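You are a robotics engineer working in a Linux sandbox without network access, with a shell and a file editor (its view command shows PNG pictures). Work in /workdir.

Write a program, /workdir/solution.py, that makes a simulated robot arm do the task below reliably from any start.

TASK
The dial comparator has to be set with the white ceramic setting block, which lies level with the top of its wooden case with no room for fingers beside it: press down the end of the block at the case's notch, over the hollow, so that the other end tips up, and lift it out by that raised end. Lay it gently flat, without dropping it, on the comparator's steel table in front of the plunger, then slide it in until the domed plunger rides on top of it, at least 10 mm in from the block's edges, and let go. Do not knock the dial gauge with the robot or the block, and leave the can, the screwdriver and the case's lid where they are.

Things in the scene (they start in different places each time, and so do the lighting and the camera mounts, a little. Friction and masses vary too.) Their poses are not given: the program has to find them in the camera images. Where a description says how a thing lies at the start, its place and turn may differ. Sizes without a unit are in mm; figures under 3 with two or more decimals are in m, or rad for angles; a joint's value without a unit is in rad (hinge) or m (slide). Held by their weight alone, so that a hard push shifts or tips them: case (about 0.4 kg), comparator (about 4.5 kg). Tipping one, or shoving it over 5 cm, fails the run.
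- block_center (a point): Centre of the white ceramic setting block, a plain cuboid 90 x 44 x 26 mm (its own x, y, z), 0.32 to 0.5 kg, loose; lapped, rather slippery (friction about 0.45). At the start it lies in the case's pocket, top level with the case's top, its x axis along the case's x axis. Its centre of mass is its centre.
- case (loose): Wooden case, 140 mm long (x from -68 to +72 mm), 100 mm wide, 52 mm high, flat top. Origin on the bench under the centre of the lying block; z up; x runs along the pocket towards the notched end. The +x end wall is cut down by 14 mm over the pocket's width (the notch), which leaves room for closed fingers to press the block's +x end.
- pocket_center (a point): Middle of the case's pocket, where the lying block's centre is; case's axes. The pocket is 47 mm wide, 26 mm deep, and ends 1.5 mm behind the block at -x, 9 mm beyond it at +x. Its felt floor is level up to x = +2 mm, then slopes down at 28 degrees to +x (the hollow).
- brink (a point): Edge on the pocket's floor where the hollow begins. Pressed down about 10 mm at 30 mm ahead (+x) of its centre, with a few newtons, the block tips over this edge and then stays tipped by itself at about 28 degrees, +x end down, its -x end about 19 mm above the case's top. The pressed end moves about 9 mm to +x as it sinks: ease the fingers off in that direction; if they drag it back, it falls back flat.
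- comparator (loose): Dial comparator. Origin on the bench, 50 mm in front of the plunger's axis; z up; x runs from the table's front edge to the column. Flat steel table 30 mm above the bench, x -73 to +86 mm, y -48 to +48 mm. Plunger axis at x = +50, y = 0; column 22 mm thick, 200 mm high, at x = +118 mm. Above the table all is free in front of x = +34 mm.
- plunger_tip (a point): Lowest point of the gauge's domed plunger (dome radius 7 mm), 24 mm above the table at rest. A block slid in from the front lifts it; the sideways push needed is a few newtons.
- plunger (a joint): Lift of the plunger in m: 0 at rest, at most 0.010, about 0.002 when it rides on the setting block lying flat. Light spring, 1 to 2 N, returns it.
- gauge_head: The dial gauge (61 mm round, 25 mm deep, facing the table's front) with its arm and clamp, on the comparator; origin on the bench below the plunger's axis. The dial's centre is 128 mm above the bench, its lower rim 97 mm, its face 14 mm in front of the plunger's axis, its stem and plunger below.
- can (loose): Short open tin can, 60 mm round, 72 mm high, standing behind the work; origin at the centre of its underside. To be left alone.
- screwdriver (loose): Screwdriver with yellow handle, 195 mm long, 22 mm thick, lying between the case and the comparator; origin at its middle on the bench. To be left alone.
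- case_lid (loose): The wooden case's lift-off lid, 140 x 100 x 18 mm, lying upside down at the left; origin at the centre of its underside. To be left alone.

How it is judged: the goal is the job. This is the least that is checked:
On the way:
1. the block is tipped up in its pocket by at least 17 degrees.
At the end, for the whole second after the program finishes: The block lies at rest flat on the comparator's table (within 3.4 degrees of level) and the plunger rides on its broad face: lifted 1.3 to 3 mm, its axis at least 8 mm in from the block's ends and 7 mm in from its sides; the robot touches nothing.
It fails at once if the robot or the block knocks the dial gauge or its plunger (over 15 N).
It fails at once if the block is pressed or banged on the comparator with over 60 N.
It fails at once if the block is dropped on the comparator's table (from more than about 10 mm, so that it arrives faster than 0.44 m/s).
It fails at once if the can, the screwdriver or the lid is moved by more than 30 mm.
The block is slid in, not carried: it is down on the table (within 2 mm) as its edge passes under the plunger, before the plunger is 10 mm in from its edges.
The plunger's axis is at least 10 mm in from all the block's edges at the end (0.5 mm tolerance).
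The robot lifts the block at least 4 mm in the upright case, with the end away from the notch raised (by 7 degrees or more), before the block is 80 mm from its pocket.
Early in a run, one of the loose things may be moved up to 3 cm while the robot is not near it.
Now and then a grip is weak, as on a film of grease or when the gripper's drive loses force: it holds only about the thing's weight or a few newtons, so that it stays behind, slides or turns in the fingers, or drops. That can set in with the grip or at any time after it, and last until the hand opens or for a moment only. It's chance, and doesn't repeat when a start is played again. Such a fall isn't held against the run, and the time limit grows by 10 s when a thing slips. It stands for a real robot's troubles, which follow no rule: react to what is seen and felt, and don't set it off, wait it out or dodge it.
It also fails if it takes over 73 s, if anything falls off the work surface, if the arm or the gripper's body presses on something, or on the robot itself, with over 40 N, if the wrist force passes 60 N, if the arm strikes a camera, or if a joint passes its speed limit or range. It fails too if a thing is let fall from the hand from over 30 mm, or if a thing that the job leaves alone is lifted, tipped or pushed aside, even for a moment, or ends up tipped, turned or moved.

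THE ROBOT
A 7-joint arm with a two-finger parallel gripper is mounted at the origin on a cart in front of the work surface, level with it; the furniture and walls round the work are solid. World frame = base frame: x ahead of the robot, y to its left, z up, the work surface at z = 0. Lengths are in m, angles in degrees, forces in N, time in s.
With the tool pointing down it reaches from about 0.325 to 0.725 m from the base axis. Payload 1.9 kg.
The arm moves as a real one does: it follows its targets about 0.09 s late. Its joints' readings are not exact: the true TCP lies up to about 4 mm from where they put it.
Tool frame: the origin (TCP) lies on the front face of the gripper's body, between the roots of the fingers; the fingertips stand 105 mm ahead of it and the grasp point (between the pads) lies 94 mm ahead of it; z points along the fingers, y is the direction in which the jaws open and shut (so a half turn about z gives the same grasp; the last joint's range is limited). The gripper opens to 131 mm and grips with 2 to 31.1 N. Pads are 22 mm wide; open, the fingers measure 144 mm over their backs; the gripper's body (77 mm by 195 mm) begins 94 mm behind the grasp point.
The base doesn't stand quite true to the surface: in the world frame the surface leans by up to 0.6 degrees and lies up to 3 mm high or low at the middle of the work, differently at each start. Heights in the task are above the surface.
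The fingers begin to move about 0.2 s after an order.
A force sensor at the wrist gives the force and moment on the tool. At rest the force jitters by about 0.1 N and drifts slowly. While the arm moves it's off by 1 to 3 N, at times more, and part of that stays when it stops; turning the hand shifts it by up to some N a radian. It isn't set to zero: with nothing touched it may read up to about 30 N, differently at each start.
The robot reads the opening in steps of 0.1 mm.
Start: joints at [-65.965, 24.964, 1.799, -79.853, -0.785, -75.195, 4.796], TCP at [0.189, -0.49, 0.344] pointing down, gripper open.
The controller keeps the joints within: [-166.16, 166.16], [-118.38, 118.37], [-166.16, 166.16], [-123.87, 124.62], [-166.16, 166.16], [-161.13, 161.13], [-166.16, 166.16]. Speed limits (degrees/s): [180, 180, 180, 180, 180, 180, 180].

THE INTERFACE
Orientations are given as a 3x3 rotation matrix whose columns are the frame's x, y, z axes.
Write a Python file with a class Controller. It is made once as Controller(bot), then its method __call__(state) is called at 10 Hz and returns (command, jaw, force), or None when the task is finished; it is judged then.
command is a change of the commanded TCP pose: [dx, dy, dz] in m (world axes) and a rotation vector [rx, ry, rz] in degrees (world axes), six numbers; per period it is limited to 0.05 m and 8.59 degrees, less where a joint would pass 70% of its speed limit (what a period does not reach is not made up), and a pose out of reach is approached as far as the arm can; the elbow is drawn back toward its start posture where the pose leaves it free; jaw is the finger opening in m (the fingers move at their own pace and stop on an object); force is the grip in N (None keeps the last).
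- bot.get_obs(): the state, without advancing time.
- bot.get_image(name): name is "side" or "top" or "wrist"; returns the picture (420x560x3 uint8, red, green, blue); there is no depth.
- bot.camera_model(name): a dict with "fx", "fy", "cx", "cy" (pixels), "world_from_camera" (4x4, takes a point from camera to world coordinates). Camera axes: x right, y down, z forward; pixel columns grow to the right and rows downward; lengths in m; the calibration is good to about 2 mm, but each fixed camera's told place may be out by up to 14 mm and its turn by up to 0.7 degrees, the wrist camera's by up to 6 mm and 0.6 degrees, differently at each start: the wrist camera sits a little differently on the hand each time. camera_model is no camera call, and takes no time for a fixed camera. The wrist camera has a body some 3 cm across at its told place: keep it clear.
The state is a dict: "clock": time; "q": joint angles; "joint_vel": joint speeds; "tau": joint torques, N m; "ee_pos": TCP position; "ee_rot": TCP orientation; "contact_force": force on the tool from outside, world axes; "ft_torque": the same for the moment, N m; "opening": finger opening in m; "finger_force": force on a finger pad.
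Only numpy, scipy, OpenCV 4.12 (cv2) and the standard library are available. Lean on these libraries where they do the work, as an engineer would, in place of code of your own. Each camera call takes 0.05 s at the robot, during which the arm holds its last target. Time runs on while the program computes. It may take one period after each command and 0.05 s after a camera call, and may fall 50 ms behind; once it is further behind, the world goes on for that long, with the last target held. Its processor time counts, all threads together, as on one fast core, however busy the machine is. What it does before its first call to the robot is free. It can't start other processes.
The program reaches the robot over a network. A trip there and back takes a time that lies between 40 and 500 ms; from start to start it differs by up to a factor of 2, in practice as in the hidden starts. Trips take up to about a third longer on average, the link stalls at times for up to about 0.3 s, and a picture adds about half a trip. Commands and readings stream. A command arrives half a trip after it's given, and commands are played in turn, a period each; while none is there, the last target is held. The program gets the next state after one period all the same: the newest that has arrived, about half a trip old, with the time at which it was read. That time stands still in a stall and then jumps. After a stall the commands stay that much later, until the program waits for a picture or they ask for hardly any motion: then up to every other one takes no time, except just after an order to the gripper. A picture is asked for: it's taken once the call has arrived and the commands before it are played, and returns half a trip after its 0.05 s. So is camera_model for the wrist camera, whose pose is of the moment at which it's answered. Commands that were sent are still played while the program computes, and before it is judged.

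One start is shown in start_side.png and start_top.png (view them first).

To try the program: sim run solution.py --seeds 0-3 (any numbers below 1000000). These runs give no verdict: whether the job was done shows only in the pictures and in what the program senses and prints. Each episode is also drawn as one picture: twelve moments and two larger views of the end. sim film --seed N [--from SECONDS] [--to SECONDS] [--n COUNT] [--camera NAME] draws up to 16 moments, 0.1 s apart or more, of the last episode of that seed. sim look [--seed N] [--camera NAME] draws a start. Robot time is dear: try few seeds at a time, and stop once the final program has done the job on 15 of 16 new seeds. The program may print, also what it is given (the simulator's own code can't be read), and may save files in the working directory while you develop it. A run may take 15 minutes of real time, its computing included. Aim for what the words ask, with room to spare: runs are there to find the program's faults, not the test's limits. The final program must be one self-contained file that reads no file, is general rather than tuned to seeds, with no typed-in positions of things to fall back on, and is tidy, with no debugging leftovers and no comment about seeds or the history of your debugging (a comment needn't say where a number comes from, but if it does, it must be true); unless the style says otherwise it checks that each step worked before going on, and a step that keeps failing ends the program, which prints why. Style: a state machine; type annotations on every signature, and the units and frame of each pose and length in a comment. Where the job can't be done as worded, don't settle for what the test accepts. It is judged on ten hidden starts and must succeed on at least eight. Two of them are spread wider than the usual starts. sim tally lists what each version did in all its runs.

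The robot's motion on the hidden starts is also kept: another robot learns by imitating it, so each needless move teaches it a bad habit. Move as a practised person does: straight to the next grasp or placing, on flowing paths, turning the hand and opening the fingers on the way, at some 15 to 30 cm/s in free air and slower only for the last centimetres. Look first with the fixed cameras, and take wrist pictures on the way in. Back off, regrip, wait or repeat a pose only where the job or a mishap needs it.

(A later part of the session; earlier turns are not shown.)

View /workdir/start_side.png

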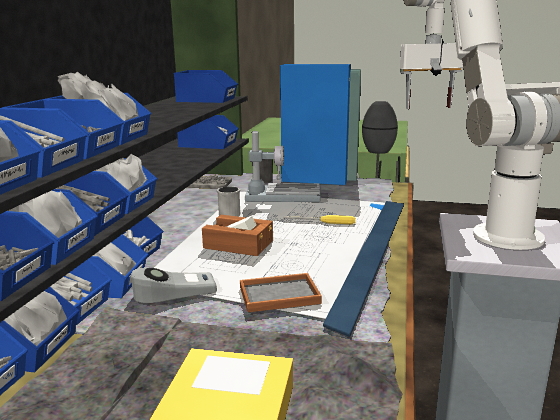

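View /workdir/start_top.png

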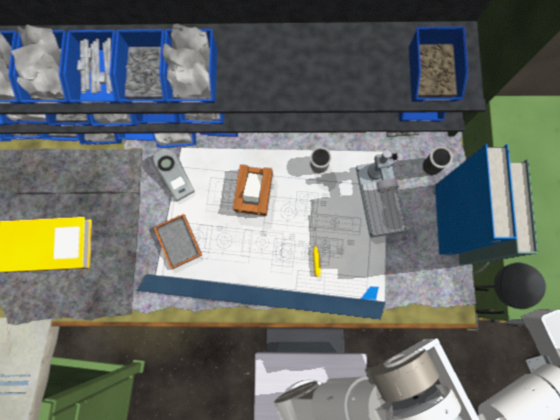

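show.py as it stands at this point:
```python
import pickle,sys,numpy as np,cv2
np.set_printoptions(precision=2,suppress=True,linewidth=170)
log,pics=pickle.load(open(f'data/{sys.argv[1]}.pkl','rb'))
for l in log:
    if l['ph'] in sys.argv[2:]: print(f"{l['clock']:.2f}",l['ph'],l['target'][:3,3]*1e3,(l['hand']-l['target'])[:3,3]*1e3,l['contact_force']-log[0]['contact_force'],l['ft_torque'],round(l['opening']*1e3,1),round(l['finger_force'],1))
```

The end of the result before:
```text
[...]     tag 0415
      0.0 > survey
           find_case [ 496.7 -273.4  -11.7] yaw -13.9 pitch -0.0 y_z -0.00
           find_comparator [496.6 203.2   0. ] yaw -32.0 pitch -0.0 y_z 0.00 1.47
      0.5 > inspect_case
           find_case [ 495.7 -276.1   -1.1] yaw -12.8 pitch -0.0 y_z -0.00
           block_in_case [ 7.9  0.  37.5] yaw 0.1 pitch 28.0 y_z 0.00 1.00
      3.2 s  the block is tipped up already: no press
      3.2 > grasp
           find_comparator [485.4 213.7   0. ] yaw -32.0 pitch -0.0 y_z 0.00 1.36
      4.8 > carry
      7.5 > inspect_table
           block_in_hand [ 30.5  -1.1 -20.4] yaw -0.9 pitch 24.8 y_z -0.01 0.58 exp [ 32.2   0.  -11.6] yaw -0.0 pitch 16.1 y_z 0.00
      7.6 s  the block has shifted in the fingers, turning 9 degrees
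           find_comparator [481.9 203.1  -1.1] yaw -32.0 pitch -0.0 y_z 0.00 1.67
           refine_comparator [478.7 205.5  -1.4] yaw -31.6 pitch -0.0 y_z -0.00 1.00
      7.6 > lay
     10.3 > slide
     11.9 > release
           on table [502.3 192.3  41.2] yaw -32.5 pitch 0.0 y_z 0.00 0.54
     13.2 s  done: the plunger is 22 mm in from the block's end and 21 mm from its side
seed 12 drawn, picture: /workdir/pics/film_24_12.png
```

```bash
cd /workdir; python3 show.py 0415 grasp carry| sed -n 8,26p; python3 show.py 0415 lay | tail -18; python3 show.py 7532 lay | tail -14; python3 -c "
import cv2,numpy as np
cv2.imwrite('m.png',np.vstack([cv2.imread(f'pics/{f}.png')[675:] for f in ('film_23_17','film_24_12','film_22_18')]))"
```

View /workdir/m.png

```text
3.88 grasp [ 480.76 -243.98   56.48] [ 1.03 -0.22 24.7 ] [ 0.18  0.22 -0.12] [-1.19  0.33  0.47] 125.9 0.0
3.97 grasp [ 480.76 -243.98   54.23] [-0.21  1.38 10.69] [ 0.43  0.42 -0.62] [-1.14  0.35  0.48] 126.0 0.0
4.08 grasp [ 480.76 -243.98   54.23] [0.3  0.42 2.33] [-0.59  1.    0.31] [-1.14  0.34  0.48] 126.0 0.0
4.17 grasp [ 480.76 -243.98   54.23] [ 0.37 -0.38  0.23] [-0.48  0.19  0.01] [-1.15  0.35  0.48] 126.0 0.0
4.39 grasp [ 480.76 -243.98   54.23] [ 0.43 -0.06  0.15] [-0.02  0.3   0.06] [-1.14  0.34  0.49] 117.3 0.0
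4.48 grasp [ 480.76 -243.98   54.23] [ 0.06 -0.51  0.21] [-0.87 -1.73  0.97] [-1.34  0.43  0.49] 99.2 0.0
4.59 grasp [ 480.76 -243.98   54.23] [-1.44 -3.95  0.32] [-1.42 -3.26  0.69] [-1.8   0.6   0.58] 76.2 1.4
4.68 grasp [ 480.76 -243.98   54.23] [-1.   -2.28  0.41] [-1.85 -1.96  1.62] [-1.65  0.74  0.53] 56.6 1.2
4.79 carry [ 480.76 -243.98   56.95] [ 0.57  0.08 -2.39] [-1.14 -1.72  2.07] [-1.59  0.66  0.53] 44.5 30.6
4.89 carry [ 480.76 -243.98   65.72] [  0.54   0.03 -11.18] [-1.05 -1.18  2.29] [-1.46  0.61  0.51] 44.5 30.6
4.99 carry [ 480.76 -243.96   81.32] [  0.67   0.22 -26.51] [-0.04 -2.22 -2.26] [-1.73  0.23  0.51] 44.5 30.5
5.09 carry [ 480.61 -243.57  103.34] [ -0.16   2.38 -43.38] [-0.87 -1.29 -5.91] [-1.43  0.19  0.48] 44.4 30.5
5.18 carry [ 479.23 -239.86  127.12] [  0.96  -1.84 -53.7 ] [-1.7   0.23 -6.46] [-1.37  0.26  0.48] 43.8 30.9
5.28 carry [ 473.89 -225.15  141.53] [  6.39 -16.74 -47.66] [-0.48 -0.8  -4.91] [-1.39  0.33  0.47] 43.8 30.9
5.39 carry [ 465.71 -201.94  146.38] [ 14.22 -37.36 -27.24] [ 0.53  0.33 -4.36] [-1.22  0.32  0.49] 43.8 30.9
5.48 carry [ 457.64 -178.35  147.53] [ 19.69 -52.45 -11.14] [-1.03 -2.32 -3.11] [-1.38  0.22  0.49] 43.8 30.9
5.58 carry [ 449.82 -154.84  147.45] [ 20.15 -54.62  -2.4 ] [ 0.13 -1.5  -4.93] [-1.25  0.3   0.47] 43.8 30.9
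5.69 carry [ 442.22 -131.35  146.8 ] [ 19.07 -50.53   0.93] [-0.08 -0.04 -6.99] [-1.09  0.31  0.45] 43.8 30.9
5.78 carry [ 434.83 -107.84  145.84] [ 18.79 -52.97   2.52] [ 0.32  0.66 -3.56] [-1.16  0.37  0.45] 43.8 30.9
8.50 lay [430.51 235.09  57.17] [-6.25 -1.19 20.68] [ 0.52  0.6  -4.18] [-0.84  1.    0.13] 43.8 30.9
8.59 lay [430.55 235.12  55.14] [-2.44  2.02 10.94] [-0.55 -0.35 -5.57] [-0.8   1.08  0.11] 43.8 30.9
8.70 lay [430.55 235.12  55.14] [-0.71  1.72  1.46] [-0.24 -0.06 -5.16] [-0.82  1.13  0.09] 43.8 30.9
8.80 lay [430.42 235.2   53.82] [0.59 1.09 0.5 ] [ 0.12  0.06 -4.67] [-0.85  1.06  0.1 ] 43.8 30.9
8.90 lay [430.29 235.28  52.5 ] [0.93 1.   2.04] [-0.5  -0.08 -4.36] [-0.85  1.1   0.09] 43.8 30.9
9.00 lay [430.16 235.36  51.18] [1.27 1.11 2.88] [ 0.13  0.12 -4.38] [-0.84  1.05  0.11] 43.8 30.9
9.10 lay [430.03 235.44  49.86] [0.9  0.88 2.56] [ 0.    0.02 -4.42] [-0.84  1.1   0.09] 43.8 30.9
9.19 lay [429.9  235.52  48.54] [0.91 0.73 2.57] [-0.13 -0.11 -4.36] [-0.84  1.08  0.1 ] 43.8 30.9
9.30 lay [429.77 235.6   47.22] [0.89 0.73 2.39] [-0.01  0.22 -4.63] [-0.83  1.08  0.1 ] 43.8 30.9
9.40 lay [429.77 235.6   46.22] [0.71 0.75 2.01] [-0.23  0.08 -4.42] [-0.83  1.09  0.09] 43.8 30.9
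9.50 lay [429.77 235.6   45.22] [0.59 0.75 1.69] [-0.18  0.26 -3.69] [-0.86  1.05  0.1 ] 43.8 30.9
9.60 lay [429.77 235.6   44.22] [0.81 0.83 1.94] [-0.39  0.09 -2.78] [-0.93  0.95  0.07] 43.8 30.9
9.70 lay [429.77 235.6   43.22] [0.99 0.89 2.16] [-0.63 -0.01 -1.97] [-1.    0.86  0.06] 43.8 30.9
9.79 lay [429.77 235.6   42.22] [1.06 0.93 2.36] [-0.96  0.52 -0.84] [-1.07  0.76  0.05] 43.8 30.9
9.90 lay [429.77 235.6   41.22] [1.1  0.92 2.35] [-1.5   0.09  0.25] [-1.13  0.68  0.03] 43.7 30.9
10.00 lay [429.77 235.6   40.22] [0.96 0.77 2.16] [-1.53  0.26  0.79] [-1.17  0.67  0.01] 43.7 31.0
10.10 lay [429.77 235.6   39.22] [0.75 0.66 1.93] [-1.62  0.15  0.24] [-1.19  0.67 -0.  ] 43.7 31.0
10.20 lay [429.77 235.6   38.22] [0.99 0.62 2.41] [-3.32 -0.    4.6 ] [-1.31  0.65 -0.05] 43.7 31.0
9.89 lay [ 465.13 -230.62   81.1 ] [-7.35  1.45 11.51] [ 0.08 -0.56 -3.77] [0.26 1.16 0.64] 43.7 31.0
9.98 lay [ 469.49 -231.04   70.27] [-8.64  1.71 17.62] [-0.7  -0.71 -4.14] [0.27 1.13 0.61] 43.7 31.0
10.09 lay [ 472.4  -231.32   57.75] [-7.66  1.79 23.39] [-0.14  0.25 -5.11] [0.25 1.1  0.55] 43.7 31.0
10.18 lay [ 473.06 -231.39   50.14] [-4.38  1.47 23.33] [-1.29  0.08 -3.68] [0.24 1.07 0.5 ] 43.7 31.0
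10.28 lay [ 473.09 -231.39   48.04] [-0.85  1.46 13.33] [-0.24  0.53 -4.93] [0.36 1.1  0.53] 43.7 31.0
10.39 lay [ 473.09 -231.39   48.04] [-0.27  0.48  2.71] [-0.98 -0.5  -4.72] [0.32 1.12 0.52] 43.7 31.0
10.49 lay [ 472.96 -231.34   46.74] [-0.37  0.    0.29] [-0.31 -0.08 -5.32] [0.33 1.15 0.52] 43.7 31.0
10.59 lay [ 472.84 -231.29   45.43] [ 0.61 -0.78  1.78] [ 0.17 -0.23 -4.1 ] [0.29 1.07 0.52] 43.7 31.0
10.69 lay [ 472.71 -231.24   44.13] [ 0.6  -0.74  2.38] [-0.08 -0.28 -4.79] [0.32 1.1  0.51] 43.7 31.0
10.79 lay [ 472.58 -231.19   42.82] [ 0.68 -0.76  2.75] [-0.05  0.02 -4.48] [0.31 1.07 0.51] 43.7 31.0
10.89 lay [ 472.46 -231.13   41.52] [ 0.55 -0.7   2.59] [-0.35 -0.07 -4.28] [0.32 1.1  0.52] 43.7 31.0
10.99 lay [ 472.33 -231.08   40.21] [ 0.97 -1.05  2.94] [-0.44  0.21 -2.75] [0.31 0.93 0.54] 43.7 31.0
11.08 lay [ 472.33 -231.08   39.21] [ 1.3  -1.32  3.14] [-0.78  0.65 -0.64] [0.29 0.78 0.54] 43.7 31.0
11.19 lay [ 472.33 -231.08   38.21] [ 1.52 -1.5   3.12] [-0.91  0.58  0.98] [0.3  0.63 0.57] 43.7 31.0
```

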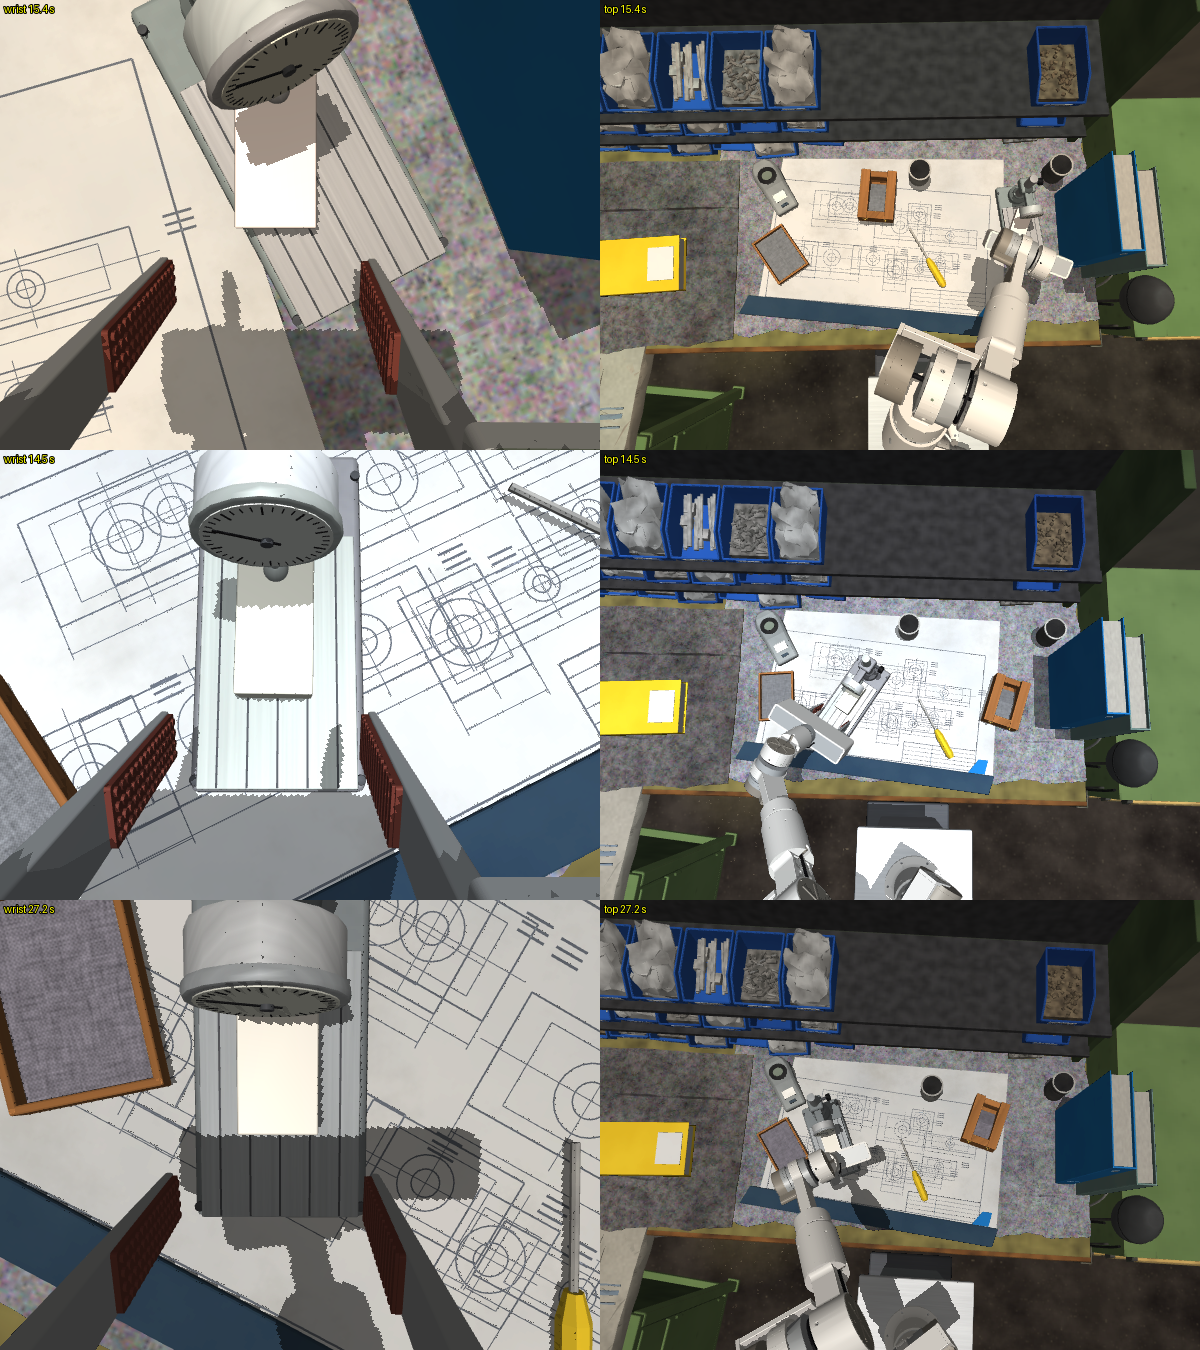

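```bash
cd /workdir; cat > flat.py <<'E'

_D=Controller
class Controller(_D):
    flat=False
    def grasp(s):
        if s.flat: return (yield from _D.grasp(s))
        s.flat=True;a=s.arm;a.jaw=0
        yield from a.glide(s.case@pose((-.020,0,.078)),[apply(s.case,(-.02,0,.12))],.08)
        yield from a.glide(s.case@pose((-.024,0,.070)),speed=.03)
        yield from a.glide(s.case@pose((-.040,0,.0505)),speed=.02)
        yield from a.wait(3)
        yield from a.glide(raised(a.target,.02),speed=.03)
        yield from a.wait(4)
        return State.INSPECT_CASE
E
cat > side.py <<'E'

_D=Controller
class Controller(_D):
    flat=False
    def carry(s):
        if s.flat: return (yield from _D.carry(s))
        s.flat=True;a=s.arm
        yield from a.glide(raised(a.target,.08))
        g=pose((.46,s.case[1,3]-.06*0,.13),0,-5);g[0,3]=s.case[0,3]-.18
        yield from a.glide(g)
        g=pose((g[0,3],g[1,3],.065),0,0,70)@pose(pitch=-16)
        yield from a.glide(g,speed=.2)
        yield from a.wait(3);yield from s.open_to(.12);yield from a.wait(3)
        yield from a.glide(pose((g[0,3],g[1,3],.15)),[g[:3,3]+(0,0,.08)])
        return State.FIND_BLOCK
E
cat dev.py flat.py > devflat.py; sim run devflat.py --seeds 19; cat dev.py side.py > devflat.py; sim run devflat.py --seeds 23
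```

```text
seed 19: ran (24.11 s, 0.21 s of it while the program computed)
  peaks (forces smoothed over 0.04 s; joint_speed as a share of its limit): {'wrist_N': 12.14, 'joint_speed': 0.27}
  printed:
    tag 4997
      0.0 > survey
           find_case [ 565.8 -147.4   -8. ] yaw -18.5 pitch -0.0 y_z -0.00
           find_comparator [577.4 220.1   0. ] yaw 16.0 pitch -0.0 y_z 0.00 1.88
           calibrate_mount [1.1 3.2 0.1] 0.75
      0.5 > inspect_case
           find_case [ 550.2 -160.1   -4.7] yaw -17.9 pitch -0.0 y_z 0.00
           block_in_case [ 8.1 -0.1 37.5] yaw 0.2 pitch 28.0 y_z 0.00 0.90
      3.8 s  the block is tipped up already: no press
      3.8 > grasp
      8.4 > inspect_case
           find_case [ 550.9 -160.7   -3.6] yaw -17.8 pitch -0.0 y_z 0.00
           block_in_case [ 7.6 -0.1 38.4] yaw -0.1 pitch 7.0 y_z -0.00 0.85
      9.5 s  the block is tilted 7 degrees: pressing its end
      9.5 > press
     12.2 > inspect_case
           find_case [ 549.8 -160.4   -5. ] yaw -17.8 pitch -0.0 y_z 0.00
           block_in_case [ 7.4 -0.4 37.8] yaw 0.1 pitch 21.0 y_z 0.00 1.00
     13.6 s  the block is tipped up
     13.6 > grasp
           find_comparator [593.  230.8   0. ] yaw 16.0 pitch -0.0 y_z 0.00 1.86
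     15.0 > carry
     17.2 > inspect_table
           block_in_hand [ 34.5  -0.7 -11.7] yaw -0.4 pitch 11.7 y_z -0.00 0.60 exp [ 35.9   0.  -10.5] yaw -0.0 pitch 9.1 y_z 0.00
           find_comparator [587.  219.4  -4.7] yaw 14.5 pitch -0.0 y_z 0.00 1.78
           refine_comparator [585.2 217.8   0. ] yaw 15.0 pitch -0.0 y_z 0.00 1.00
     17.4 > lay
     19.8 > slide
     21.4 > release
           on table [611.7 225.8  42.6] yaw 15.3 pitch -0.0 y_z 0.00 0.6
     22.8 s  done: the plunger is 23 mm in from the block's end and 21 mm from its side
seed 19 drawn, picture: /workdir/pics/film_25_19.png
1 run
seed 23: ran (27.77 s, 0.85 s of it while the program computed)
  peaks (forces smoothed over 0.04 s; joint_speed as a share of its limit): {'wrist_N': 18.79, 'joint_speed': 0.62}
  printed:
    tag 6239
      0.0 > survey
           find_case [659.7 225.9 -12.3] yaw -15.2 pitch -0.0 y_z 0.00
           find_comparator [ 540.1 -113.7    0. ] yaw -8.0 pitch -0.0 y_z 0.00 1.87
           calibrate_mount [ 1.3 -0.5  4.8] 0.82
      0.5 > inspect_case
           find_case [648.3 236.1  -1.3] yaw -15.5 pitch -0.0 y_z -0.00
           block_in_case [ 8.   0.2 37.5] yaw -0.1 pitch 28.0 y_z -0.00 1.00
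      5.3 s  the block is tipped up already: no press
      5.3 > grasp
           find_comparator [ 552.  -136.6    0. ] yaw -8.0 pitch -0.0 y_z 0.00 1.87
      6.7 > carry
     13.6 > find_block
           loose_block [497.8 256.3   9.7] yaw 6.5 pitch -0.0 y_z 0.01 0.67
     15.9 > pick
     18.6 > carry
     20.9 > inspect_table
           block_in_hand [29.6  0.1 -3.2] yaw 0.2 pitch 12.4 y_z 0.00 0.64 exp [29.3  0.  -3.7] yaw -0.0 pitch 10.1 y_z 0.00
           find_comparator [ 551.8 -124.7   -1.3] yaw -6.5 pitch -0.0 y_z 0.00 2.44
           refine_comparator [ 549.  -123.9    1.9] yaw -6.4 pitch 0.0 y_z -0.00 1.00
     21.1 > lay
     23.4 > slide
     25.0 > release
           on table [ 574.6 -129.    44.2] yaw -6.6 pitch -0.0 y_z -0.00 0.74
     26.4 s  done: the plunger is 21 mm in from the block's end and 20 mm from its side
seed 23 drawn, picture: /workdir/pics/film_26_23.png
1 run
```

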